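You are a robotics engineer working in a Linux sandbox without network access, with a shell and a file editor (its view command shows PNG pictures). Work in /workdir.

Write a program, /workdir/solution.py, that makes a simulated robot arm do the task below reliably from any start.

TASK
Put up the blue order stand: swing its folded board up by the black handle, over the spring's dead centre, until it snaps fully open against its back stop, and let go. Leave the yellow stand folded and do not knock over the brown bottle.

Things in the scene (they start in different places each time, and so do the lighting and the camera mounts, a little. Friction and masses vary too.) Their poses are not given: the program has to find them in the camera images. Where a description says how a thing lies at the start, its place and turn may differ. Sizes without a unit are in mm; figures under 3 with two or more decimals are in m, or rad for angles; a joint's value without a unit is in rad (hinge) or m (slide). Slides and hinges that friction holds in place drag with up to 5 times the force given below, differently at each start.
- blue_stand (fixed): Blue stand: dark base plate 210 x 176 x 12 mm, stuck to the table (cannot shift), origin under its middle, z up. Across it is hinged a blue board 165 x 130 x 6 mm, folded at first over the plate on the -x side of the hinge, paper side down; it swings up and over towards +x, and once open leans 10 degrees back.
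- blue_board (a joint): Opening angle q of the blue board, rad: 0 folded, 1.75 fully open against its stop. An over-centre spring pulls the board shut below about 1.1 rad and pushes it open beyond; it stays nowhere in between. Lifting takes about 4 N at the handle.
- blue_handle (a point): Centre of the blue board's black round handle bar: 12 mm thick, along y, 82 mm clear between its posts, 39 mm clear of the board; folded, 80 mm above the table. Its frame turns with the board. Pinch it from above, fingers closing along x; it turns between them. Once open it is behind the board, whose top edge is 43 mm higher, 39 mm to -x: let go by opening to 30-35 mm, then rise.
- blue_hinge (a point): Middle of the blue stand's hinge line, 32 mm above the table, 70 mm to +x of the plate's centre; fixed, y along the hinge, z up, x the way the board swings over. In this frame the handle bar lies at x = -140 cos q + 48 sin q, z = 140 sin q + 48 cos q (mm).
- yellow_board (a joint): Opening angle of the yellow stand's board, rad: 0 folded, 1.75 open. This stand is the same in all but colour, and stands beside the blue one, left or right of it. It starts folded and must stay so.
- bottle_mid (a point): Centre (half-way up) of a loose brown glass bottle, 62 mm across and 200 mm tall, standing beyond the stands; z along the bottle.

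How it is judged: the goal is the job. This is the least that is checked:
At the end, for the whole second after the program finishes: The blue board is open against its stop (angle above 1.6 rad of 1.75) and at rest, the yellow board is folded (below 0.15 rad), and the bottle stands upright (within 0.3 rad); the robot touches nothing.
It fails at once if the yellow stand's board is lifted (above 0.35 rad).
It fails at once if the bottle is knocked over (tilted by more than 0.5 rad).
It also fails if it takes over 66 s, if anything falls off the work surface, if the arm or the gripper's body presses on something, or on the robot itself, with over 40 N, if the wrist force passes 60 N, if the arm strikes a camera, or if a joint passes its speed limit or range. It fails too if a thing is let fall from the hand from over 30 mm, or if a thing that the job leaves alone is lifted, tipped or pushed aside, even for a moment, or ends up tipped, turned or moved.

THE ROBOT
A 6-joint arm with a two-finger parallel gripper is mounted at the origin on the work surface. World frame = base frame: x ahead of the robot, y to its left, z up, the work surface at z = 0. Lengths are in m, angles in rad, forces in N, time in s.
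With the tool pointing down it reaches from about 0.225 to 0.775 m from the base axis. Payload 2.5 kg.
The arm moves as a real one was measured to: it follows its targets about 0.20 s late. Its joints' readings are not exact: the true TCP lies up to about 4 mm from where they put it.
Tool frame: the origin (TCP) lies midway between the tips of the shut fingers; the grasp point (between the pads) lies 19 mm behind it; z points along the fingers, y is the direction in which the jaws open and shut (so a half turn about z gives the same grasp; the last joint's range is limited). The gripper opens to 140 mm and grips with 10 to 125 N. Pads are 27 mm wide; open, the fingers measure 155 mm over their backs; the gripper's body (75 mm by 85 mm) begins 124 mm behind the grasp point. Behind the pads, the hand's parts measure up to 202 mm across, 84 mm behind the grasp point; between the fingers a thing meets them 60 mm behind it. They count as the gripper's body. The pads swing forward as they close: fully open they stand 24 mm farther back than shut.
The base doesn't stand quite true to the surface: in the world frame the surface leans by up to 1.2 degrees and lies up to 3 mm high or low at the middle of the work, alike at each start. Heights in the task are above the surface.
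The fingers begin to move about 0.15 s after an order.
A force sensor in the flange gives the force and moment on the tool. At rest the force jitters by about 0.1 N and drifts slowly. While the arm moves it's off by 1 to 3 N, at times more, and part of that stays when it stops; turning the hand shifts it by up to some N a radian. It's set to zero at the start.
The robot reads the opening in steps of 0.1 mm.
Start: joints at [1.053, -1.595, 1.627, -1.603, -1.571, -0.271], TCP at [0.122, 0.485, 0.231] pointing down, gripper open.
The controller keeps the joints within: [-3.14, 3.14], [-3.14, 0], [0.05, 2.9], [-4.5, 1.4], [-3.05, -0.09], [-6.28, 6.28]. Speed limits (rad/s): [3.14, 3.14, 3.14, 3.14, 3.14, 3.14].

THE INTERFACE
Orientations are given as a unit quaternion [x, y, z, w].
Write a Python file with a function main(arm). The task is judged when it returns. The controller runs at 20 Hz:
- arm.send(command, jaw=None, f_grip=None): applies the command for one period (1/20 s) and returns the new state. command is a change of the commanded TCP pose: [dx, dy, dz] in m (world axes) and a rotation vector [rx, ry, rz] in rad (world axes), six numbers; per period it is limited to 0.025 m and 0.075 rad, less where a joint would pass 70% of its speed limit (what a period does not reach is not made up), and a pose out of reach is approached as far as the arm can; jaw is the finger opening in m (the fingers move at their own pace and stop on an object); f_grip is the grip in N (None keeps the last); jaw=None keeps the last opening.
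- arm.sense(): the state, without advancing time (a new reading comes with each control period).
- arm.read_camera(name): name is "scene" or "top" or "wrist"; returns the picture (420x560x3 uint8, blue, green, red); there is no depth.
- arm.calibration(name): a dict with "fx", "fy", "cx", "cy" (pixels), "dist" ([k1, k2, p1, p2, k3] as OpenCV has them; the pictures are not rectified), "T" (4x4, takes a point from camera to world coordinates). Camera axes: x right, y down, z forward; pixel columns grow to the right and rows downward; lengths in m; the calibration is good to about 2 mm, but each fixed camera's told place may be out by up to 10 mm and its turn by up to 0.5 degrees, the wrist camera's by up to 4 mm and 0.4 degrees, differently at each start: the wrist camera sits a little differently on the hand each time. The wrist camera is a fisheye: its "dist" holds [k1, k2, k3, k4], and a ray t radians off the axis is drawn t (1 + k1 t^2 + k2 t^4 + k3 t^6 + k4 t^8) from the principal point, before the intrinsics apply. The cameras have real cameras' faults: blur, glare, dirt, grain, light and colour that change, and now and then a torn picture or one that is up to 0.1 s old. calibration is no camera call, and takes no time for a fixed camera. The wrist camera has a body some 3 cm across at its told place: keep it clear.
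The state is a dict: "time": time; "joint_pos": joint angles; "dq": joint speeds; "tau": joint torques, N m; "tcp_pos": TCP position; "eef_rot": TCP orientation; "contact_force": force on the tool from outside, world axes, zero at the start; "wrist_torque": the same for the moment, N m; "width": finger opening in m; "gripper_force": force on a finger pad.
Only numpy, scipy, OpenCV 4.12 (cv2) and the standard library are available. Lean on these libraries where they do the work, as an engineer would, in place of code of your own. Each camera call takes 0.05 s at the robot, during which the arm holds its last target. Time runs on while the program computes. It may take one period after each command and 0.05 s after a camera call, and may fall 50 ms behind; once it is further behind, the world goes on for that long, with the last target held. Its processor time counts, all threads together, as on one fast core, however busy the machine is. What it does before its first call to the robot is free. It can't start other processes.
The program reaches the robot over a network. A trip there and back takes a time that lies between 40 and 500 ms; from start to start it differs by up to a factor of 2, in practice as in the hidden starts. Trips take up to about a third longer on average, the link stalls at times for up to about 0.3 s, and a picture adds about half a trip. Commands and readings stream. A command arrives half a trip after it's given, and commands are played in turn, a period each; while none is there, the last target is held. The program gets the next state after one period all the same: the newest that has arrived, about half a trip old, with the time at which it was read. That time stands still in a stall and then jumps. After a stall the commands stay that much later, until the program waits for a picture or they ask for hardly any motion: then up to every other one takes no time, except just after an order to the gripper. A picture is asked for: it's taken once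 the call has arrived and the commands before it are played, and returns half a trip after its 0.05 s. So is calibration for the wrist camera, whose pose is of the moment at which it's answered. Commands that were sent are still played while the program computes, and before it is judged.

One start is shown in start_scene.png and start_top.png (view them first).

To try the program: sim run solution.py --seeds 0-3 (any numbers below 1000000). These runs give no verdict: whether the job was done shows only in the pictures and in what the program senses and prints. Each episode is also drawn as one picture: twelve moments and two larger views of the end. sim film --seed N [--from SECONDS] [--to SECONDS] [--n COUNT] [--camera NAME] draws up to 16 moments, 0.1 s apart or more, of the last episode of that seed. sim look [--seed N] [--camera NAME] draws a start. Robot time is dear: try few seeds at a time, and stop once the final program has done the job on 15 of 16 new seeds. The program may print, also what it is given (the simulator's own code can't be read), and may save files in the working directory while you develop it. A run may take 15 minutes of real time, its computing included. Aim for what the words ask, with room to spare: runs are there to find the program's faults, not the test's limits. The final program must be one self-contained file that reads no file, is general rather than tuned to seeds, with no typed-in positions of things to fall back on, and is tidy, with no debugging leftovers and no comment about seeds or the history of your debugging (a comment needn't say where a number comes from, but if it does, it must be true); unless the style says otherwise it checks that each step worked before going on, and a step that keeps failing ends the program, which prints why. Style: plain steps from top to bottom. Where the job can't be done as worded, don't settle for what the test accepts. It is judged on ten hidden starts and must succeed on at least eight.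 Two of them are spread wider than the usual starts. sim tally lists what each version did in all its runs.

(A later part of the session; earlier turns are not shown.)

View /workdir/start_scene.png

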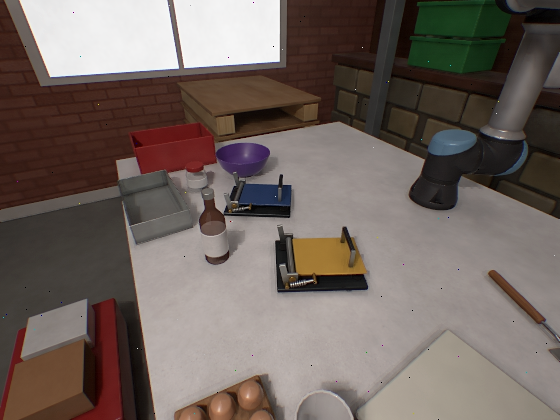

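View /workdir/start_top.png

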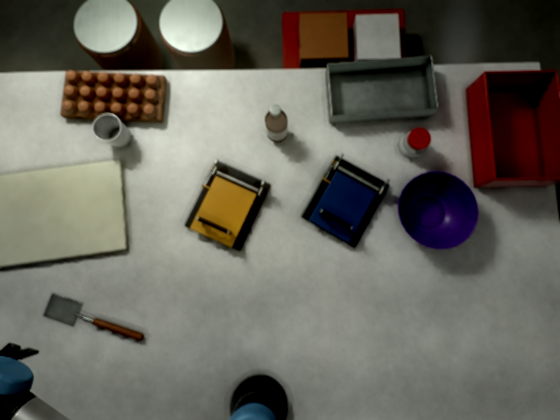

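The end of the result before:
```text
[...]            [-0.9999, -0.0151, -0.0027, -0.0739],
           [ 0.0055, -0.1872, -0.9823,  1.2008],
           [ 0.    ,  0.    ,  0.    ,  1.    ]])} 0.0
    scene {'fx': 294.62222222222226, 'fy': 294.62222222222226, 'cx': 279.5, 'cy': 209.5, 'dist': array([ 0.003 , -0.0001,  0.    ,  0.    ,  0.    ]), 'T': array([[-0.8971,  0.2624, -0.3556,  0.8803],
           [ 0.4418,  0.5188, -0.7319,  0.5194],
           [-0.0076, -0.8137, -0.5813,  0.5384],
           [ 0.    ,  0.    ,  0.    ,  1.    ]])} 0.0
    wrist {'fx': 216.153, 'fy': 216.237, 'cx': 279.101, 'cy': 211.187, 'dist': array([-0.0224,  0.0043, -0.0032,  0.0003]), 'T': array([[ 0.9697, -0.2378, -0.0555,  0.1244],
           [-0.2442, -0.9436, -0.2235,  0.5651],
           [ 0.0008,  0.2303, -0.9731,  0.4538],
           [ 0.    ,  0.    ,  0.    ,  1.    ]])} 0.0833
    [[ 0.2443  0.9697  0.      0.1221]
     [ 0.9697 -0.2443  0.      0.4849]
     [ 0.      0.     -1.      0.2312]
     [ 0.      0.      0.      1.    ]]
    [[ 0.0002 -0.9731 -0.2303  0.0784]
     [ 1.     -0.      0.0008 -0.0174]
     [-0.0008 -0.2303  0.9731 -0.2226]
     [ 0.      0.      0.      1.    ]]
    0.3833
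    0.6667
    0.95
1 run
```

```bash
cd /workdir; for s in 7 8 9 10 11 12 13 14 15 16 17 18; do sim look --seed $s --camera top >/dev/null; done; ls pics; cat > dev/col.py <<'E'
import cv2,numpy as np
ims=[cv2.imread(f'pics/look_{i}.png') for i in list(range(1,7))+list(range(9,21))]+[cv2.imread('start_top.png')]
out=[]
for im in ims:
    h=cv2.cvtColor(cv2.GaussianBlur(im,(0,0),1),cv2.COLOR_BGR2HSV)
    m=cv2.inRange(h,(95,90,15),(140,255,255))
    n,l,st,c=cv2.connectedComponentsWithStats(m)
    print([(int(st[i,4]),tuple(c[i].astype(int).tolist()),np.median(h[l==i],0).astype(int).tolist()) for i in range(1,n) if st[i,4]>800])
    out.append(im[60:300,100:500])
cv2.imwrite('m.png',np.vstack([np.hstack(out[6+4*i:10+4*i]) for i in range(3)]))
E
python3 dev/col.py
```

View /workdir/m.png

```text
look_1.png
look_10.png
look_11.png
look_12.png
look_13.png
look_14.png
look_15.png
look_16.png
look_17.png
look_18.png
look_19.png
look_2.png
look_20.png
look_3.png
look_4.png
look_5.png
look_6.png
look_7.png
look_8.png
look_9.png
[(4534, (430, 200), [129, 179, 108]), (3053, (341, 217), [110, 185, 160]), (923, (11, 368), [103, 148, 152])]
[(4863, (456, 191), [130, 255, 51]), (2789, (205, 220), [111, 237, 69]), (1424, (18, 360), [100, 128, 128])]
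[(4549, (426, 178), [132, 228, 83]), (2795, (346, 186), [110, 198, 137]), (1366, (17, 355), [102, 120, 172]), (1338, (249, 405), [102, 125, 155])]
[(4467, (431, 193), [133, 249, 66]), (2569, (220, 216), [110, 163, 114]), (1346, (17, 381), [101, 119, 155])]
[(4371, (428, 177), [127, 158, 140]), (3075, (324, 211), [111, 180, 183]), (2276, (16, 370), [105, 141, 170]), (1573, (251, 401), [104, 138, 183])]
[(4684, (429, 193), [130, 250, 60]), (2973, (317, 236), [111, 214, 93]), (1018, (12, 380), [103, 147, 109])]
[(4740, (448, 218), [133, 248, 73]), (3026, (355, 245), [110, 202, 113]), (823, (10, 332), [101, 120, 147])]
[(2641, (439, 233), [129, 255, 46]), (2484, (197, 229), [113, 255, 49]), (1361, (18, 354), [102, 167, 71]), (928, (251, 409), [102, 147, 85])]
[(4430, (432, 187), [134, 165, 173]), (2570, (339, 193), [109, 127, 251])]
[(4644, (445, 174), [131, 224, 99]), (2947, (219, 239), [110, 182, 160]), (1793, (27, 371), [103, 125, 178])]
[(3975, (445, 207), [133, 122, 131])]
[(4789, (439, 190), [132, 217, 99]), (2988, (340, 224), [110, 174, 141]), (1461, (17, 361), [103, 120, 189]), (855, (253, 409), [103, 118, 183])]
[(4546, (431, 201), [132, 181, 87]), (2925, (344, 225), [111, 176, 99]), (1825, (24, 370), [102, 134, 124]), (1088, (262, 407), [102, 128, 123])]
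[(4724, (445, 196), [132, 185, 101]), (3054, (316, 237), [110, 190, 120]), (1599, (19, 380), [102, 120, 190])]
[(2779, (364, 200), [110, 152, 116]), (4781, (442, 212), [132, 225, 91]), (1541, (19, 382), [101, 135, 135])]
[(3079, (372, 240), [111, 171, 149]), (5252, (457, 265), [133, 209, 101])]
[(4349, (428, 183), [132, 230, 93]), (2781, (225, 206), [110, 173, 126]), (1452, (17, 358), [102, 128, 153]), (832, (248, 409), [102, 118, 177])]
[(4511, (428, 197), [133, 183, 150]), (2732, (326, 226), [111, 151, 206])]
[(2463, (342, 204), [114, 255, 45]), (3511, (443, 216), [128, 255, 51]), (950, (12, 374), [100, 176, 72])]
```

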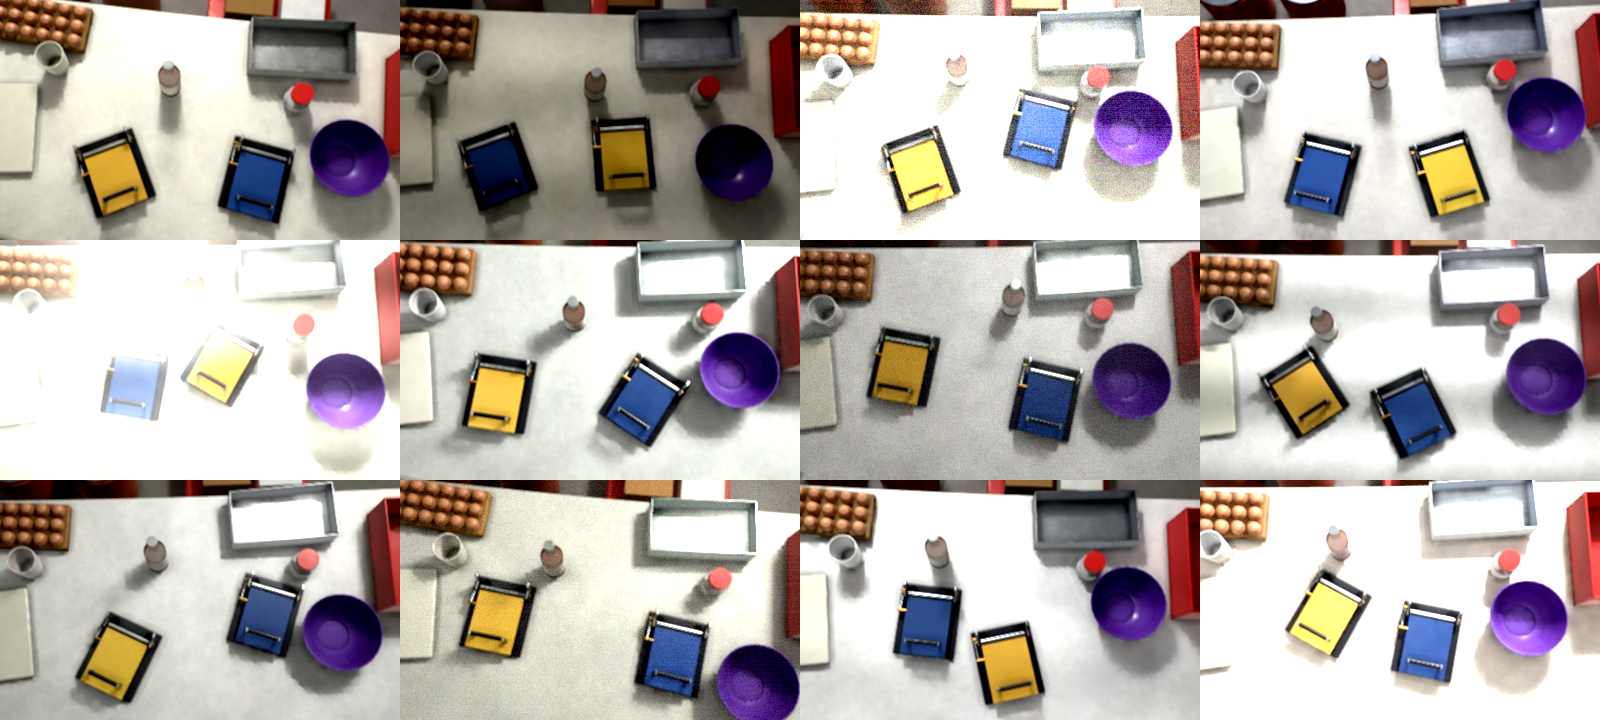

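```bash
cd /workdir; cat > dev/collect.py <<'E'
import numpy as np, cv2, pickle, time, os
from scipy.spatial.transform import Rotation as R
def project(cal,P,fish):
    T=np.linalg.inv(cal['T']); p=P@T[:3,:3].T+T[:3,3]
    x,y=p[...,0]/p[...,2],p[...,1]/p[...,2]; r2=x*x+y*y; d=cal['dist']
    s=1+d[0]*r2+d[1]*r2**2
    return np.stack([cal['fx']*x*s+cal['cx'],cal['fy']*y*s+cal['cy']],-1)
def coarse(im,cal):
    xs=np.arange(.2,.85,.002);ys=np.arange(-.5,.5,.002)
    X,Y=np.meshgrid(xs,ys);uv=project(cal,np.stack([X,Y,X*0+.035],-1),0).astype(np.float32)
    o=cv2.remap(cv2.GaussianBlur(im,(0,0),1),uv,None,cv2.INTER_LINEAR)
    h=cv2.cvtColor(o,cv2.COLOR_BGR2HSV);best=(9,)
    for s in (30,45,60,90,130,180):
        m=cv2.morphologyEx(cv2.inRange(h,(103,s,15),(121,255,255)),cv2.MORPH_OPEN,np.ones((3,3)))
        for c in cv2.findContours(m,cv2.RETR_EXTERNAL,cv2.CHAIN_APPROX_SIMPLE)[0]:
            (u,v),(a,b),t=cv2.minAreaRect(c)
            if a<b:a,b,t=b,a,t+90
            e=abs(a*2/165-1)+abs(b*2/130-1)+abs(cv2.contourArea(c)*4/165/130-1)
            if e<best[0]:best=(e,.2+u*.002,-.5+v*.002,np.radians((t+90)%180-90),a*2,b*2,s)
    return best
def main(arm):
    s=arm.sense();pos=s['tcp_pos'].copy();rot=R.from_quat(s['eef_rot']);D=[]
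    def snap(n):
        im=arm.read_camera(n);c=arm.calibration(n);D.append((n,im,c,arm.sense()));return im,c
    b=coarse(*snap('top'));snap('scene');print(b)
    def go(p,yaw,v=.25):
        nonlocal pos,rot
        ex=np.array([np.cos(yaw),np.sin(yaw),0]);z=np.array([0,0,-1.])
        r=R.from_matrix(np.c_[np.cross(ex,z),ex,z]);dr=(r*rot.inv()).as_rotvec();dp=p-pos
        n=int(max(np.linalg.norm(dp)/v,np.linalg.norm(dr)/.8,.3)*1.5*20)
        k=np.diff((1-np.cos(np.linspace(0,np.pi,n+1)))/2)
        for a in k:arm.send(np.r_[dp*a,dr*a])
        pos,rot=p.copy(),r
        for i in range(10):s=arm.send(np.zeros(6))
        print(s['time'],(s['tcp_pos']-p).round(4),s['contact_force'].round(1))
    yaw=b[3];ex=np.array([np.cos(yaw),np.sin(yaw),0]);ey=np.array([-ex[1],ex[0],0]);c=np.array([b[1],b[2],0]);z=np.array([0,0,1.])
    go(pos+[0,0,.06],-.246)
    go(c-.05*ex+.28*z,yaw);snap('wrist')
    go(c-.05*ex+.14*z,yaw);snap('wrist');snap('wrist')
    go(c-.05*ex-.08*ey+.14*z,yaw);snap('wrist')
    go(c-.05*ex+.14*z,yaw-np.pi/2);snap('wrist')
    go(c-.05*ex+.14*z,yaw-np.pi*.999);snap('wrist')
    n=len([f for f in os.listdir('/workdir/dev') if f.endswith('pkl')])
    pickle.dump((b,D),open('/workdir/dev/d_%d_%d.pkl'%(b[1]*1000,b[2]*1000),'wb'))
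E
python3 - <<'E'
import sys;sys.path.insert(0,'/workdir/dev')
from collect import *
cal={'fx': 417.375, 'fy': 417.375, 'cx': 286.0625, 'cy': 187.1, 'dist':[ 0.16, -0.22,0,0,0], 'T': np.array([[ 0.0143, -0.9822,  0.1873,  0.3572],[-0.9999, -0.0151, -0.0027, -0.0739],[ 0.0055, -0.1872, -0.9823,  1.2008],[0,0,0,1]])}
for i in list(range(1,7))+list(range(9,21)): print(i,np.round(coarse(cv2.imread(f'/workdir/pics/look_{i}.png'),cal),2))
E
```

```text
1 [ 1.6000e-01  5.0000e-01 -2.3000e-01  5.0000e-01  1.6473e+02  1.4653e+02
  1.3000e+02]
2 [7.0000e-02 4.8000e-01 1.4000e-01 6.0000e-02 1.7063e+02 1.3324e+02
 6.0000e+01]
3 [ 1.0000e-01  5.9000e-01 -2.5000e-01  1.1000e-01  1.6631e+02  1.3914e+02
  1.3000e+02]
4 [ 5.0000e-02  4.9000e-01  1.0000e-01 -2.2000e-01  1.6534e+02  1.3163e+02
  4.5000e+01]
5 [ 1.7000e-01  5.1000e-01 -1.8000e-01  1.2000e-01  1.6395e+02  1.4819e+02
  1.3000e+02]
6 [ 7.0000e-02  4.4000e-01 -1.7000e-01 -1.7000e-01  1.6506e+02  1.3875e+02
  1.8000e+02]
9 [ 8.0000e-02  4.2000e-01 -2.7000e-01 -2.6000e-01  1.6662e+02  1.3640e+02
  1.3000e+02]
10 [1.6000e-01 4.6000e-01 1.7000e-01 3.7000e-01 1.6590e+02 1.2862e+02
 3.0000e+01]
11 [ 1.2000e-01  5.6000e-01 -2.2000e-01 -2.4000e-01  1.6686e+02  1.4407e+02
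  9.0000e+01]
12 [ 1.6000e-01  4.3000e-01  1.0000e-01 -2.0000e-01  1.6748e+02  1.4434e+02
  9.0000e+01]
13 [ 1.9000e-01  5.2000e-01  7.0000e-02 -1.4000e-01  1.5896e+02  1.3378e+02
  3.0000e+01]
14 [ 1.6000e-01  4.8000e-01 -2.3000e-01 -5.7000e-01  1.6571e+02  1.4420e+02
  1.3000e+02]
15 [ 1.4000e-01  4.7000e-01 -2.4000e-01 -2.2000e-01  1.6259e+02  1.4446e+02
  1.3000e+02]
16 [ 1.2000e-01  4.4000e-01 -1.6000e-01  4.6000e-01  1.6636e+02  1.4043e+02
  1.3000e+02]
17 [ 1.4000e-01  5.4000e-01 -3.0000e-01 -2.7000e-01  1.6215e+02  1.4001e+02
  1.3000e+02]
18 [ 1.2000e-01  4.3000e-01 -3.2000e-01 -2.1000e-01  1.6670e+02  1.4043e+02
  1.3000e+02]
19 [ 8.0000e-02  5.2000e-01  9.0000e-02 -8.0000e-02  1.6360e+02  1.3852e+02
  1.3000e+02]
20 [ 1.1000e-01  4.7000e-01 -1.9000e-01 -1.9000e-01  1.6354e+02  1.4164e+02
  9.0000e+01]
```

```bash
cd /workdir; sim run dev/collect.py --seeds 1; sim run dev/collect.py --seeds 8;  sim run dev/collect.py --seeds 11; ls dev
```

```text
seed 1: ran (19.98 s)
  peaks (forces smoothed over 0.04 s; joint_speed as a share of its limit): {'wrist_N': 1.36, 'joint_speed': 0.35}
  printed:
    (0.15976593017578133, 0.4973885498046875, -0.23287896728515622, np.float64(0.49934669913149227), 164.72512817382812, 146.5287628173828, 130)
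    1.4583 [ 0.      0.0001 -0.001 ] [ 0.1  0.6 -0.2]
    6.8 [-0.0001  0.0002 -0.    ] [ 1.9  3.4 -0.2]
    8.575 [-0.     -0.      0.0009] [1.6 2.6 0.1]
    10.425 [-0.0007  0.0013 -0.0001] [1.8 3.2 0.5]
    14.2833 [ 0. -0. -0.] [-2.8 -0.2  0.2]
    18.15 [-0.  0. -0.] [-6.2  4.  -0. ]
seed 1 drawn, picture: /workdir/pics/film_2_1.png
1 run
seed 8: ran (19.84 s)
  peaks (forces smoothed over 0.04 s; joint_speed as a share of its limit): {'wrist_N': 1.35, 'joint_speed': 0.33}
  printed:
    (0.1569793914581511, 0.4516551208496094, 0.17786206054687503, np.float64(0.3805063312800144), 170.83970642089844, 132.95785522460938, 45)
    1.7667 [ 0.0001  0.0002 -0.0034] [ 0.4  0.7 -0.2]
    4.8083 [-0.0043  0.0051  0.0002] [ 3.6  0.1 -0.4]
    6.9 [-0.     -0.      0.0032] [ 3.5 -0.1 -0.1]
    9.3333 [-0.0017  0.0047 -0.    ] [ 2.3 -0.4 -0.4]
    13.4917 [ 0.0001 -0.0002 -0.    ] [-1.5  3.3 -0.3]
    17.6583 [ 0. -0. -0.] [2.4 8.8 0. ]
seed 8 drawn, picture: /workdir/pics/film_3_8.png
1 run
seed 11: ran (19.94 s)
  peaks (forces smoothed over 0.04 s; joint_speed as a share of its limit): {'wrist_N': 1.34, 'joint_speed': 0.3}
  printed:
    (0.1520121071555398, 0.49515911865234374, 0.09683459472656253, np.float64(-0.16137517835973297), 166.73536682128906, 138.91552734375, 30)
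    1.7167 [ 0.0001  0.0002 -0.0031] [-0.3 -0.8  0.4]
    5.1667 [-0.0006  0.0007 -0.    ] [ 0.2 -0.6  0.6]
    7.1833 [-0.     -0.      0.0029] [-1.1 -0.4  0.6]
    9.5583 [0.0009 0.0041 0.    ] [ 0.3 -0.8 -0.2]
    13.6833 [-0.     -0.0001 -0.    ] [-1.9  1.1 -0.2]
    17.8 [ 0. -0. -0.] [0.9 3.1 0.4]
seed 11 drawn, picture: /workdir/pics/film_4_11.png
1 run
col.py
collect.py
d_451_177.pkl
d_495_96.pkl
d_497_-232.pkl
dump.py
```

```bash
cd /workdir; python3 -c "
import cv2,numpy as np,pickle,glob
rows=[]
for f in sorted(glob.glob('dev/*.pkl')):
    b,D=pickle.load(open(f,'rb'))
    rows.append(np.hstack([D[i][1] for i in (2,3,5,6)]))
cv2.imwrite('m.png',np.vstack(rows))
cv2.imwrite('m2.png',cv2.resize(D[3][1][90:330,140:420],None,fx=4,fy=4,interpolation=cv2.INTER_CUBIC))
"
```

View /workdir/m.png

View /workdir/m2.png

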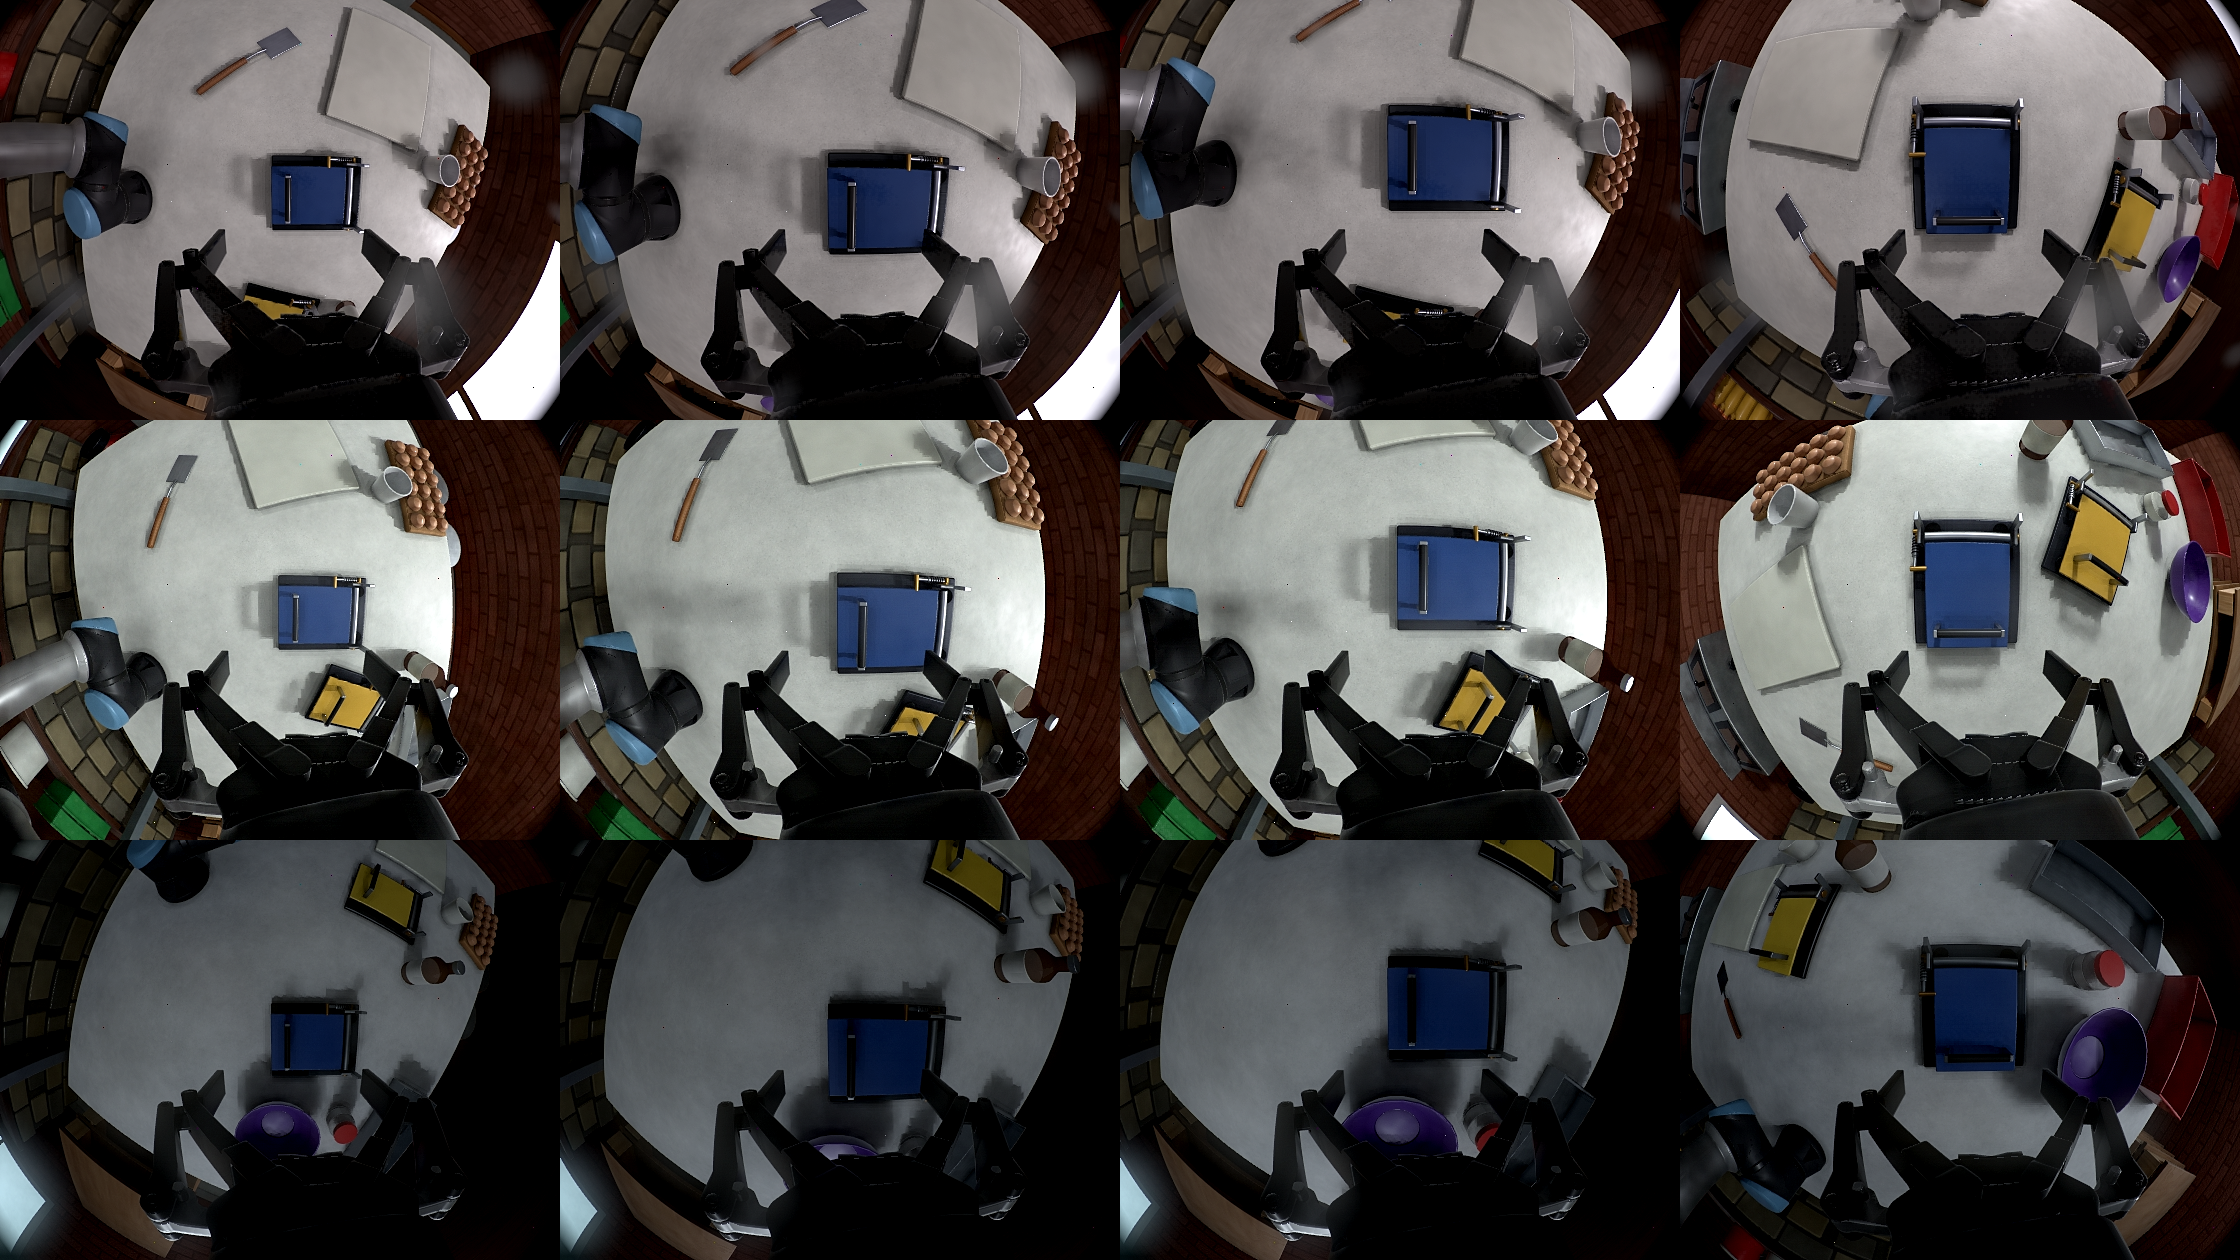

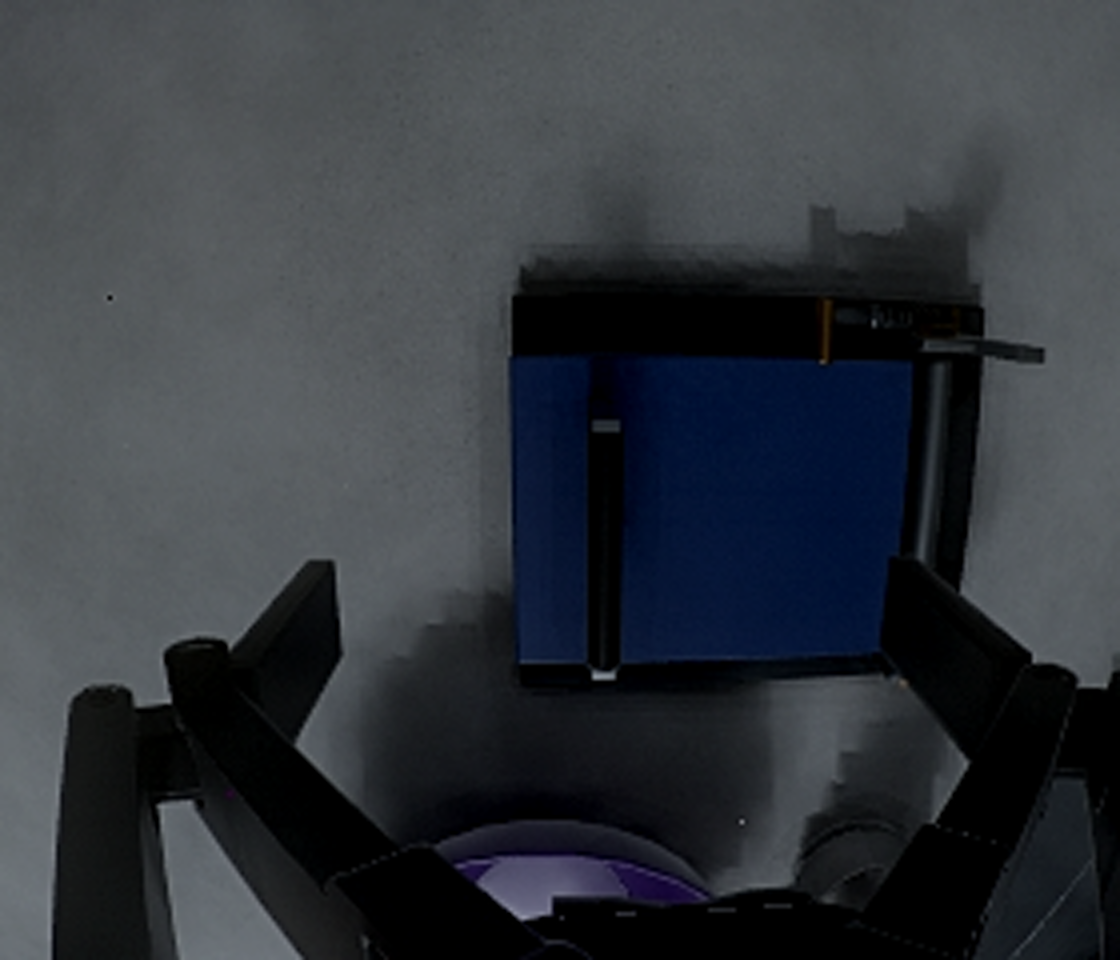

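```bash
cd /workdir; cat > dev/fit.py <<'E'
import cv2,numpy as np,pickle,glob,time
from scipy.optimize import least_squares
from scipy.ndimage import map_coordinates
from scipy.spatial.transform import Rotation as R
def proj(cal,P):
    T=np.linalg.inv(cal['T']);p=P.reshape(-1,3)@T[:3,:3].T+T[:3,3]
    K=np.array([[cal['fx'],0,cal['cx']],[0,cal['fy'],cal['cy']],[0,0,1]])
    return cv2.fisheye.projectPoints(p[None],np.zeros(3),np.zeros(3),K,np.array(cal['dist']))[0].reshape(P.shape[:-1]+(2,))
def W(p,L): return R.from_euler('z',p[3]).apply(L.reshape(-1,3)).reshape(L.shape)+p[:3]
t=np.linspace(-.85,.85,24);o=np.ones(24);a,b=.0825,.065
E=np.vstack([np.c_[a*o,b*t,0*o],np.c_[-a*o,b*t,0*o],np.c_[a*t,b*o,0*o],np.c_[a*t,-b*o,0*o]])
N=np.repeat([[1,0,0],[-1,0,0],[0,1,0],[0,-1,0.]],24,0)
def edges(f,cal,p,E,N,r):
    s=np.linspace(-r,r,int(r/.0004)*2+1)
    uv=proj(cal,W(p,E[:,None]+s[None,:,None]*N[:,None]))
    v=map_coordinates(f,[uv[...,1],uv[...,0]],order=1)
    g=-np.gradient(v,axis=1);k=g.argmax(1)
    w=np.clip(g-.5*g.max(1,keepdims=True),0,None)*(abs(np.arange(len(s))-k[:,None])<6)
    d=(w*s).sum(1)/(w.sum(1)+1e-9)
    return W(p,E+d[:,None]*N),d
for fn in sorted(glob.glob('dev/d_*.pkl')):
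    bb,D=pickle.load(open(fn,'rb'));print(fn,np.round(bb[1:4],4))
    for n,im,cal,s in D[2:]:
        f=cv2.GaussianBlur(im.astype(np.float32),(0,0),.8);f=f[...,0]-f[...,2]
        p=np.array([bb[1],bb[2],.035,bb[3]]);c=cal['T'][:3,3]
        for r in (.02,.008,.004):
            Q,d=edges(f,cal,p,E,N,r)
            def res(p):
                X=c+(Q-c)*((p[2]-c[2])/(Q[:,2]-c[2]))[:,None]
                return ((R.from_euler('z',-p[3]).apply(X-p[:3])-E)*N).sum(1)
            p=least_squares(res,p,loss='cauchy',f_scale=r/8).x
        rr=res(p)
        Eb=np.vstack([np.c_[-.0475-.006*o,.03*t,.045*o],np.c_[-.0475+.006*o,.03*t,.045*o]]);Nb=np.repeat([[1,0,0],[-1,0,0.]],24,0)
        _,d=edges(f,cal,p,Eb,Nb,.006)
        print((p*[1e3,1e3,1e3,57.3]).round(1),(abs(rr)<.001).mean().round(2),(np.median(rr.reshape(4,-1),1)*1e3).round(2),'bar',(np.median(d.reshape(2,-1),1)*1e3).round(1))
E
python3 dev/fit.py
```

```text
dev/d_451_177.pkl [0.4517 0.1779 0.3805]
[449.2 180.7  33.2  21.7] 0.96 [-0.05  0.   -0.08 -0.06] bar [-2.1  1.7]
[447.8 180.9  35.4  21.8] 0.9 [ 0.08  0.11 -0.2  -0.18] bar [-1.3  1. ]
[447.8 181.   35.8  21.7] 0.9 [ 0.05  0.14 -0.2  -0.25] bar [-1.3  1. ]
[447.8 181.1  36.2  21.8] 0.98 [ 0.03 -0.01 -0.01 -0.02] bar [-1.1  0.9]
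[447.2 181.9  36.   21.9] 0.98 [ 0.05  0.12 -0.07 -0.08] bar [-1.7  1.1]
[448.2 181.9  36.7  21.9] 0.92 [-0.25 -0.16  0.18  0.14] bar [-0.8  0.7]
dev/d_495_96.pkl [ 0.4952  0.0968 -0.1614]
[509.4  98.5  28.4  -9.1] 0.88 [-0.05 -0.16  0.07  0.14] bar [-1.   0.8]
[507.8  99.6  32.3  -9.3] 0.94 [ 0.08  0.09 -0.14 -0.17] bar [-0.7  0.3]
[507.7  99.5  32.4  -9.3] 0.94 [ 0.07  0.06 -0.11 -0.16] bar [-0.6  0.2]
[507.6  99.5  32.7  -9.2] 0.99 [ 0.01 -0.01 -0.02  0.04] bar [-0.4  0.1]
[502.7 100.3  31.9  -9.1] 0.98 [-0.07 -0.16  0.1   0.07] bar [-1.4  0.7]
[503.3 105.   32.2  -9.1] 0.93 [-0.29 -0.22  0.45  0.24] bar [-0.1 -0.2]
dev/d_497_-232.pkl [ 0.4974 -0.2329  0.4993]
[ 501.3 -246.5   24.7   28.9] 0.95 [ 0.26  0.08 -0.31 -0.35] bar [-0.3  0.8]
[ 501.5 -246.1   26.2   28.8] 0.86 [ 0.09  0.15 -0.16 -0.28] bar [-0.9  0.3]
[ 501.4 -246.    26.4   28.8] 0.85 [ 0.1   0.13 -0.16 -0.28] bar [-0.9  0.3]
[ 501.  -245.4   26.7   28.9] 0.98 [-0.04  0.01 -0.04 -0.02] bar [-0.5  0.4]
[ 500.7 -241.5   26.6   29. ] 0.98 [ 0.04  0.08 -0.12 -0.12] bar [-1.7  0.8]
[ 504.7 -241.    27.4   28.9] 0.96 [-0.1  -0.02 -0.02 -0.01] bar [-0.8  0.6]
```

```bash
cd /workdir; cat > solution.py <<'E'
"""Put up the blue order stand: find it, pinch its handle, swing it open, let go."""
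import cv2
import numpy as np
from scipy.ndimage import map_coordinates
from scipy.optimize import least_squares
from scipy.spatial.transform import Rotation

# The stand (m, rad). Its pose is [x, y, z, yaw] of the middle of the folded board's
# upper face, with x pointing towards the hinge.
BOARD_SIZE = np.array([0.165, 0.130])
BOARD_HEIGHT = 0.035
HINGE = np.array([0.0925, 0.0, -0.003])
BAR_THICKNESS = 0.012
Q_END = 1.73                # the spring takes the board the last bit to its stop at 1.75

# The robot (m, s, N).
PERIOD = 0.05
UP = np.array([0.0, 0.0, 1.0])
PAD_DEPTH = 0.019           # grasp point behind the TCP
SAFE_HEIGHT = 0.24          # fingertips pass over the bottle and the open board
APPROACH_JAW, RELEASE_JAW = 0.050, 0.032
GRIP = 20.0
BUMP_FORCE, JAM_FORCE = 20.0, 35.0
FORCE_DEADBAND = 3.0        # the force sensor's error in motion
YIELD_RATE = 1e-4           # m/s per N, low because the force arrives late
SWING_TIME = 10.0
LAST_START = 34.0           # a later attempt would not end within the time limit


class StepFailed(Exception):
    """A step did not work; the message says why."""


# ---------------------------------------------------------------- geometry

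def turned(yaw, vectors):
    """Vectors (..., 3) turned about the vertical."""
    return vectors @ Rotation.from_euler("z", yaw).as_matrix().T


def to_world(stand, points):
    return stand[:3] + turned(stand[3], points)


def handle_at(q):
    """The handle bar's centre in the stand's frame at opening angle q."""
    return HINGE + Rotation.from_euler("y", q).apply([-0.140, 0.0, 0.048])


def ease(steps):
    """Progress from 0 to 1 in so many steps, starting and ending at rest."""
    return (1 - np.cos(np.linspace(0, np.pi, steps + 1))) / 2


# ---------------------------------------------------------------- vision

class View:
    """One picture with the calibration that belongs to it."""

    def __init__(self, arm, camera):
        self.image = cv2.GaussianBlur(arm.read_camera(camera), (0, 0), 0.8)
        cal = arm.calibration(camera)
        self.fisheye = camera == "wrist"
        self.pose = np.array(cal["T"], float)
        self.dist = np.array(cal["dist"], float)
        self.matrix = np.array([[cal["fx"], 0, cal["cx"]], [0, cal["fy"], cal["cy"]], [0, 0, 1]])

    def pixels(self, points):
        """Pixels (..., 2) of world points (..., 3); -1 for points out of view."""
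        local = (points.reshape(-1, 3) - self.pose[:3, 3]) @ self.pose[:3, :3]
        project = cv2.fisheye.projectPoints if self.fisheye else cv2.projectPoints
        pixels = project(local[None], np.zeros(3), np.zeros(3), self.matrix, self.dist)[0].reshape(-1, 2)
        pixels[local[:, 2] < 0.3 * np.linalg.norm(local, axis=1)] = -1
        return pixels.reshape(points.shape[:-1] + (2,))

    def blueness(self, points):
        """Blue minus red where the world points are seen."""
        excess = self.image[..., 0].astype(np.float32) - self.image[..., 2]
        return map_coordinates(excess, np.moveaxis(self.pixels(points), -1, 0)[::-1], order=1)


def find_board(view, centre, reach):
    """Rough pose of the board-sized blue rectangle within reach (x, y) of centre, or None.

    The yaw may be half a turn off.
    """
    cell = 0.003
    corner = np.subtract(centre, reach)
    x, y = np.meshgrid(*(c + np.arange(0, 2 * r, cell) for c, r in zip(corner, reach)))
    pixels = view.pixels(np.dstack([x, y, np.full_like(x, BOARD_HEIGHT)])).astype(np.float32)
    plan = cv2.cvtColor(cv2.remap(view.image, pixels, None, cv2.INTER_LINEAR), cv2.COLOR_BGR2HSV)
    best, best_misfit = None, 0.5
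    for saturation in (20, 30, 45, 60, 90, 130, 180):
        for brightness in (10, 25, 60):
            mask = cv2.inRange(plan, (103, saturation, brightness), (121, 255, 255))
            mask = cv2.morphologyEx(mask, cv2.MORPH_OPEN, np.ones((3, 3), np.uint8))
            for outline in cv2.findContours(mask, cv2.RETR_EXTERNAL, cv2.CHAIN_APPROX_SIMPLE)[0]:
                middle, sides, angle = cv2.minAreaRect(outline)
                if sides[0] < sides[1]:
                    sides, angle = sides[::-1], angle + 90
                misfit = (np.abs(cell * np.array(sides) / BOARD_SIZE - 1).sum()
                          + abs(cell ** 2 * cv2.contourArea(outline) / BOARD_SIZE.prod() - 1))
                if misfit < best_misfit:
                    yaw = np.radians((angle + 90) % 180 - 90)
                    best, best_misfit = np.r_[corner + cell * np.array(middle), BOARD_HEIGHT, yaw], misfit
    return best


def fit_board(view, stand):
    """Fit the board's four edges, from a rough pose. None if the picture does not match."""
    outward = np.repeat([[1.0, 0, 0], [-1, 0, 0], [0, 1, 0], [0, -1, 0]], 24, axis=0)
    along = np.cross(UP, outward) * np.tile(np.linspace(-0.85, 0.85, 24), 4)[:, None]
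    rim = (outward + along) * np.r_[BOARD_SIZE / 2, 0]
    eye = view.pose[:3, 3]

    def gaps(pose, rays):
        hits = eye + rays * ((pose[2] - eye[2]) / rays[:, 2:])
        return ((turned(-pose[3], hits - pose[:3]) - rim) * outward).sum(axis=1)

    for search in (0.016, 0.008, 0.004):
        offsets = np.arange(-search, search, 0.0002)
        profiles = view.blueness(to_world(stand, rim[:, None] + offsets[:, None] * outward[:, None]))
        drop = -cv2.Sobel(cv2.GaussianBlur(profiles, (31, 1), 5), -1, 1, 0, ksize=1)
        rays = to_world(stand, rim + offsets[drop.argmax(axis=1), None] * outward) - eye
        stand = least_squares(gaps, stand, args=(rays,), loss="cauchy", f_scale=search / 8).x
    on_edge = (np.abs(gaps(stand, rays)) < 0.0015).reshape(4, -1).mean(axis=1)
    if on_edge.min() < 0.4 or on_edge.mean() < 0.7 or abs(stand[2] - BOARD_HEIGHT) > 0.025:
        return None
    return stand


def face_hinge(view, stand):
    """Of the two yaws the rectangle allows, the one that puts the handle on the black bar."""
    bar = handle_at(0) + np.outer(np.linspace(-0.03, 0.03, 20), [0, 1, 0])
    options = [stand, stand + [0, 0, 0, np.pi]]
    blue = [np.median(view.blueness(to_world(option, bar))) for option in options]
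    return options[np.argmin(blue)] if min(blue) < 0.7 * max(blue) else None


def locate_roughly(arm):
    """The blue board's rough pose, from a fixed camera."""
    for camera in ("top", "top", "scene", "top", "scene"):
        stand = find_board(View(arm, camera), centre=(0.5, 0.0), reach=(0.35, 0.6))
        if stand is not None:
            return stand
    raise StepFailed("no blue board seen by the fixed cameras")


def measure(arm, rough):
    """The stand's pose from two wrist pictures that agree."""
    fits = []
    for _ in range(6):
        view = View(arm, "wrist")
        stand = find_board(view, centre=rough[:2], reach=(0.18, 0.18))
        stand = fit_board(view, rough if stand is None else stand)
        stand = None if stand is None else face_hinge(view, stand)
        if stand is None:
            continue
        for other in fits:
            if agree(stand, other, 0.002, 0.01):
                return average(stand, other)
        fits.append(stand)
    raise StepFailed("the wrist camera cannot make out the folded blue board")


def yaw_between(start, end):
    return (end - start + np.pi) % (2 * np.pi) - np.pi


def agree(a, b, distance, angle):
    return np.linalg.norm(a[:2] - b[:2]) < distance and abs(yaw_between(a[3], b[3])) < angle


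def average(a, b):
    return np.r_[(a[:3] + b[:3]) / 2, a[3] + yaw_between(a[3], b[3]) / 2]


def folded_blueness(arm, stand):
    """How blue the place of the folded board looks from the wrist."""
    x, y = np.meshgrid(np.linspace(-0.03, 0.04, 12), np.linspace(-0.05, 0.05, 12))
    patch = to_world(stand, np.dstack([x, y, np.zeros_like(x)]))
    return np.median([np.median(View(arm, "wrist").blueness(patch)) for _ in range(2)])


# ---------------------------------------------------------------- motion

def hand_yaw(state):
    """Heading of the direction in which the jaws open."""
    axis = Rotation.from_quat(state["eef_rot"]).apply([0, 1, 0])
    return np.arctan2(axis[1], axis[0])


def hold(arm, seconds, **gripper):
    """Stand still; returns the mean force on the tool over the last quarter second."""
    forces = [arm.send(np.zeros(6), **gripper)["contact_force"] for _ in range(round(seconds / PERIOD))]
    return np.mean(forces[-5:], axis=0)


def move(arm, target, turn=0.0, speed=0.3, guarded=False):
    """From rest, go straight to target while turning about the vertical, and come to rest there."""
    start = arm.sense()
    shift = target - start["tcp_pos"]
    duration = max(np.linalg.norm(shift) / speed, abs(turn) / 0.85, 0.5)
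    commands = np.outer(np.diff(ease(round(duration / PERIOD))), np.r_[shift, turn * UP])
    for i, command in enumerate(np.vstack([commands, np.zeros((50, 6))])):
        state = arm.send(command)
        if guarded and np.linalg.norm(state["contact_force"] - start["contact_force"]) > BUMP_FORCE:
            arm.send(np.r_[-commands[max(i - 12, 0):i + 1, :3].sum(axis=0), 0, 0, 0])
            hold(arm, 1.0)
            raise StepFailed("the hand bumped into something")
        arrived = (np.linalg.norm(state["tcp_pos"] - target) < 0.001
                   and abs(yaw_between(hand_yaw(state), hand_yaw(start) + turn)) < 0.005)
        if i >= len(commands) and arrived and np.abs(state["dq"]).max() < 0.01:
            return
    if np.linalg.norm(state["tcp_pos"] - target) > 0.01:
        raise StepFailed(f"the arm did not reach {target.round(3)}")


def rise(arm):
    """Straight up to the safe height."""
    move(arm, np.r_[arm.sense()["tcp_pos"][:2], SAFE_HEIGHT], speed=0.1)


def turn_to(arm, stand):
    """The least turn that makes the jaws close along the stand's x."""
    return yaw_between(2 * hand_yaw(arm.sense()), 2 * stand[3]) / 2


def set_jaw(arm, opening):
    """Order an opening and wait for the fingers to stop; returns the width they stop at."""
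    widths = [arm.sense()["width"]]
    for _ in range(80):
        state = arm.send(np.zeros(6), jaw=opening, f_grip=GRIP)
        widths.append(state["width"])
        there = abs(widths[-1] - opening) < 0.002 or (opening < widths[-1] and state["gripper_force"] > GRIP / 2)
        if there and len(widths) > 5 and np.ptp(widths[-5:]) < 0.0003:
            break
    return widths[-1]


def holds_bar(state):
    return abs(state["width"] - BAR_THICKNESS) < 0.005


def beyond_deadband(force):
    return force - np.clip(force, -FORCE_DEADBAND, FORCE_DEADBAND)


def swing(arm, stand, force_zero):
    """Lead the handle along its arc, yielding to forces across the arc."""
    arc = np.array([turned(stand[3], handle_at(q) - HINGE) for q in Q_END * ease(round(SWING_TIME / PERIOD))])
    axis = turned(stand[3], np.array([0.0, 1.0, 0.0]))
    state, sent = arm.sense(), []
    for spoke, step in zip(arc, np.diff(arc, axis=0)):
        force = state["contact_force"] - force_zero
        if not holds_bar(state):
            raise StepFailed("the handle slipped out of the fingers")
        if np.linalg.norm(force) > JAM_FORCE:
            for back in reversed(sent):
                arm.send(np.r_[-back, 0, 0, 0])
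            raise StepFailed("the board jammed and was laid back down")
        across = np.array([spoke / np.linalg.norm(spoke), axis])
        sent.append(step + YIELD_RATE * PERIOD * beyond_deadband(across @ force) @ across)
        state = arm.send(np.r_[sent[-1], 0, 0, 0])
    hold(arm, 0.8)


# ---------------------------------------------------------------- the job

def put_up_stand(arm, rough):
    # 1. Measure the stand from above, twice, with the hand half a turn apart:
    #    the error of the wrist camera's mount cancels in the average.
    arm.send(np.zeros(6), jaw=0.14)
    move(arm, np.r_[rough[:2], SAFE_HEIGHT], turn_to(arm, rough))
    first = measure(arm, rough)
    half_turn = -np.pi if arm.sense()["joint_pos"][5] < 0 else np.pi
    move(arm, np.r_[first[:2], SAFE_HEIGHT], turn_to(arm, first) + half_turn)
    second = measure(arm, first)
    if not agree(first, second, 0.025, 0.04):
        raise StepFailed("the two wrist views of the stand disagree")
    stand = average(first, second)
    blue_before = folded_blueness(arm, stand)
    print("stand at", stand.round(4))

    # 2. Lower the fingers on either side of the handle bar.
    grasp = to_world(stand, handle_at(0)) - PAD_DEPTH * UP
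    arm.send(np.zeros(6), jaw=APPROACH_JAW)
    move(arm, grasp + 0.05 * UP, turn_to(arm, stand), speed=0.12)
    move(arm, grasp, speed=0.04, guarded=True)

    # 3. Pinch it.
    force_zero = hold(arm, 0.3)
    set_jaw(arm, 0.0)
    if not holds_bar(arm.sense()):
        raise StepFailed("the fingers did not close on the handle bar")

    # 4. Swing the board up and over to its stop.
    swing(arm, stand, force_zero)

    # 5. Let go and rise clear.
    if set_jaw(arm, RELEASE_JAW) < RELEASE_JAW - 0.005:
        raise StepFailed("the fingers did not open")
    rise(arm)

    # 6. Look again: the board stays nowhere in between, so if it is not folded it is open.
    blue_after = folded_blueness(arm, stand)
    print("blue", blue_before, blue_after)
    if blue_after > 0.5 * blue_before:
        raise StepFailed("the board is folded again")


def main(arm):
    try:
        rough = locate_roughly(arm)
        rise(arm)
        while True:
            try:
                put_up_stand(arm, rough)
                print("The blue stand is up.")
                return
            except StepFailed as failure:
                print("Attempt failed:", failure)
                set_jaw(arm, RELEASE_JAW)
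                rise(arm)
                if arm.sense()["time"] > LAST_START:
                    raise StepFailed("no time for another attempt")
    except StepFailed as failure:
        print("Giving up:", failure)
E
cat > dev/tail.py <<'E'

_main = main
class _Log:
    def __init__(s, a): s.a=a; s.L=[]; s.I=[]
    def send(s, c, **k):
        st=s.a.send(c, **k); s.L.append((np.array(c),k,st)); return st
    def sense(s): return s.a.sense()
    def read_camera(s,n): s.im=s.a.read_camera(n); return s.im
    def calibration(s,n):
        c=s.a.calibration(n); s.I.append((n,s.im,c,s.a.sense())); return c
def main(arm):
    import pickle,os
    l=_Log(arm)
    try: _main(l)
    finally:
        n=len(os.listdir('/workdir/logs')); f='/workdir/logs/%03d_%d.pkl'%(n,l.I[0][1].sum()%1000)
        pickle.dump((l.L,l.I),open(f,'wb')); print(f)
E
mkdir -p logs; cat > dev/offline.py <<'E'
import sys,pickle,glob,time;sys.path.insert(0,'/workdir')
from solution import *
np.set_printoptions(suppress=True,precision=4)
class A:
    def __init__(s,im,c):s.im=im;s.c=c
    def read_camera(s,n):return s.im
    def calibration(s,n):return s.c
for fn in sorted(glob.glob('dev/d_*.pkl')):
    b,D=pickle.load(open(fn,'rb'))
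    for n,im,c,s in D:
        t=time.process_time();v=View(A(im,c),n)
        if n!='wrist': print(n,find_board(v,(.5,0),(.35,.6)),time.process_time()-t)
        else:
            r=find_board(v,b[1:3],(.18,.18));f=fit_board(v,r);print(r,f,face_hinge(v,f),round(time.process_time()-t,2))
E
python3 dev/offline.py
```

```text
top [0.45   0.177  0.035  0.3805] 0.04051860600000001
scene [0.4538 0.1774 0.035  0.3743] 0.025847758999999915
[0.4513 0.181  0.035  0.3805] [0.4486 0.1806 0.0349 0.3817] [0.4486 0.1806 0.0349 0.3817] 0.01
[0.4483 0.1806 0.035  0.3709] [0.4478 0.181  0.036  0.3797] [0.4478 0.181  0.036  0.3797] 0.01
[0.4484 0.1806 0.035  0.3709] [0.4478 0.181  0.036  0.3792] [0.4478 0.181  0.036  0.3792] 0.01
[0.449  0.1807 0.035  0.3805] [0.4478 0.1811 0.0365 0.3809] [0.4478 0.1811 0.0365 0.3809] 0.01
[0.4474 0.1818 0.035  0.3805] [0.4473 0.1819 0.0362 0.3816] [0.4473 0.1819 0.0362 0.3816] 0.01
[0.4482 0.1828 0.035  0.3805] [0.4482 0.1819 0.0369 0.382 ] [0.4482 0.1819 0.0369 0.382 ] 0.01
top [ 0.4954  0.0967  0.035  -0.1651] 0.027292580000000122
scene [ 0.5038  0.0979  0.035  -0.1326] 0.024949289999999902
[ 0.5109  0.0985  0.035  -0.1651] [ 0.5089  0.0986  0.031  -0.1579] [ 0.5089  0.0986  0.031  -0.1579] 0.01
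[ 0.5068  0.1002  0.035  -0.1698] [ 0.5078  0.0996  0.0328 -0.1606] [ 0.5078  0.0996  0.0328 -0.1606] 0.01
[ 0.507   0.1004  0.035  -0.1651] [ 0.5078  0.0996  0.0328 -0.1617] [ 0.5078  0.0996  0.0328 -0.1617] 0.01
[ 0.5074  0.099   0.035  -0.1608] [ 0.5076  0.0995  0.0328 -0.1608] [ 0.5076  0.0995  0.0328 -0.1608] 0.01
[ 0.5022  0.0994  0.035  -0.1587] [ 0.5027  0.1003  0.0323 -0.1594] [ 0.5027  0.1003  0.0323 -0.1594] 0.01
[ 0.5024  0.1051  0.035  -0.1526] [ 0.5033  0.105   0.0326 -0.1603] [ 0.5033  0.105   0.0326 -0.1603] 0.01
top [ 0.4968 -0.2329  0.035   0.4993] 0.03079335400000005
scene [ 0.5172 -0.2241  0.035   0.5105] 0.027804093999999946
[ 0.5026 -0.2494  0.035   0.5105] [ 0.5011 -0.2465  0.0256  0.5075] [ 0.5011 -0.2465  0.0256  0.5075] 0.02
[ 0.4999 -0.2475  0.035   0.4784] [ 0.5014 -0.246   0.0265  0.503 ] [ 0.5014 -0.246   0.0265  0.503 ] 0.02
[ 0.5007 -0.248   0.035   0.4883] [ 0.5013 -0.2461  0.0266  0.5025] [ 0.5013 -0.2461  0.0266  0.5025] 0.01
[ 0.4999 -0.2467  0.035   0.4993] [ 0.501  -0.2454  0.0271  0.5049] [ 0.501  -0.2454  0.0271  0.5049] 0.01
[ 0.5023 -0.2408  0.035   0.5071] [ 0.5007 -0.2415  0.027   0.5064] [ 0.5007 -0.2415  0.027   0.5064] 0.01
[ 0.5041 -0.2432  0.035   0.5049] [ 0.5048 -0.241   0.0276  0.5043] [ 0.5048 -0.241   0.0276  0.5043] 0.01
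```

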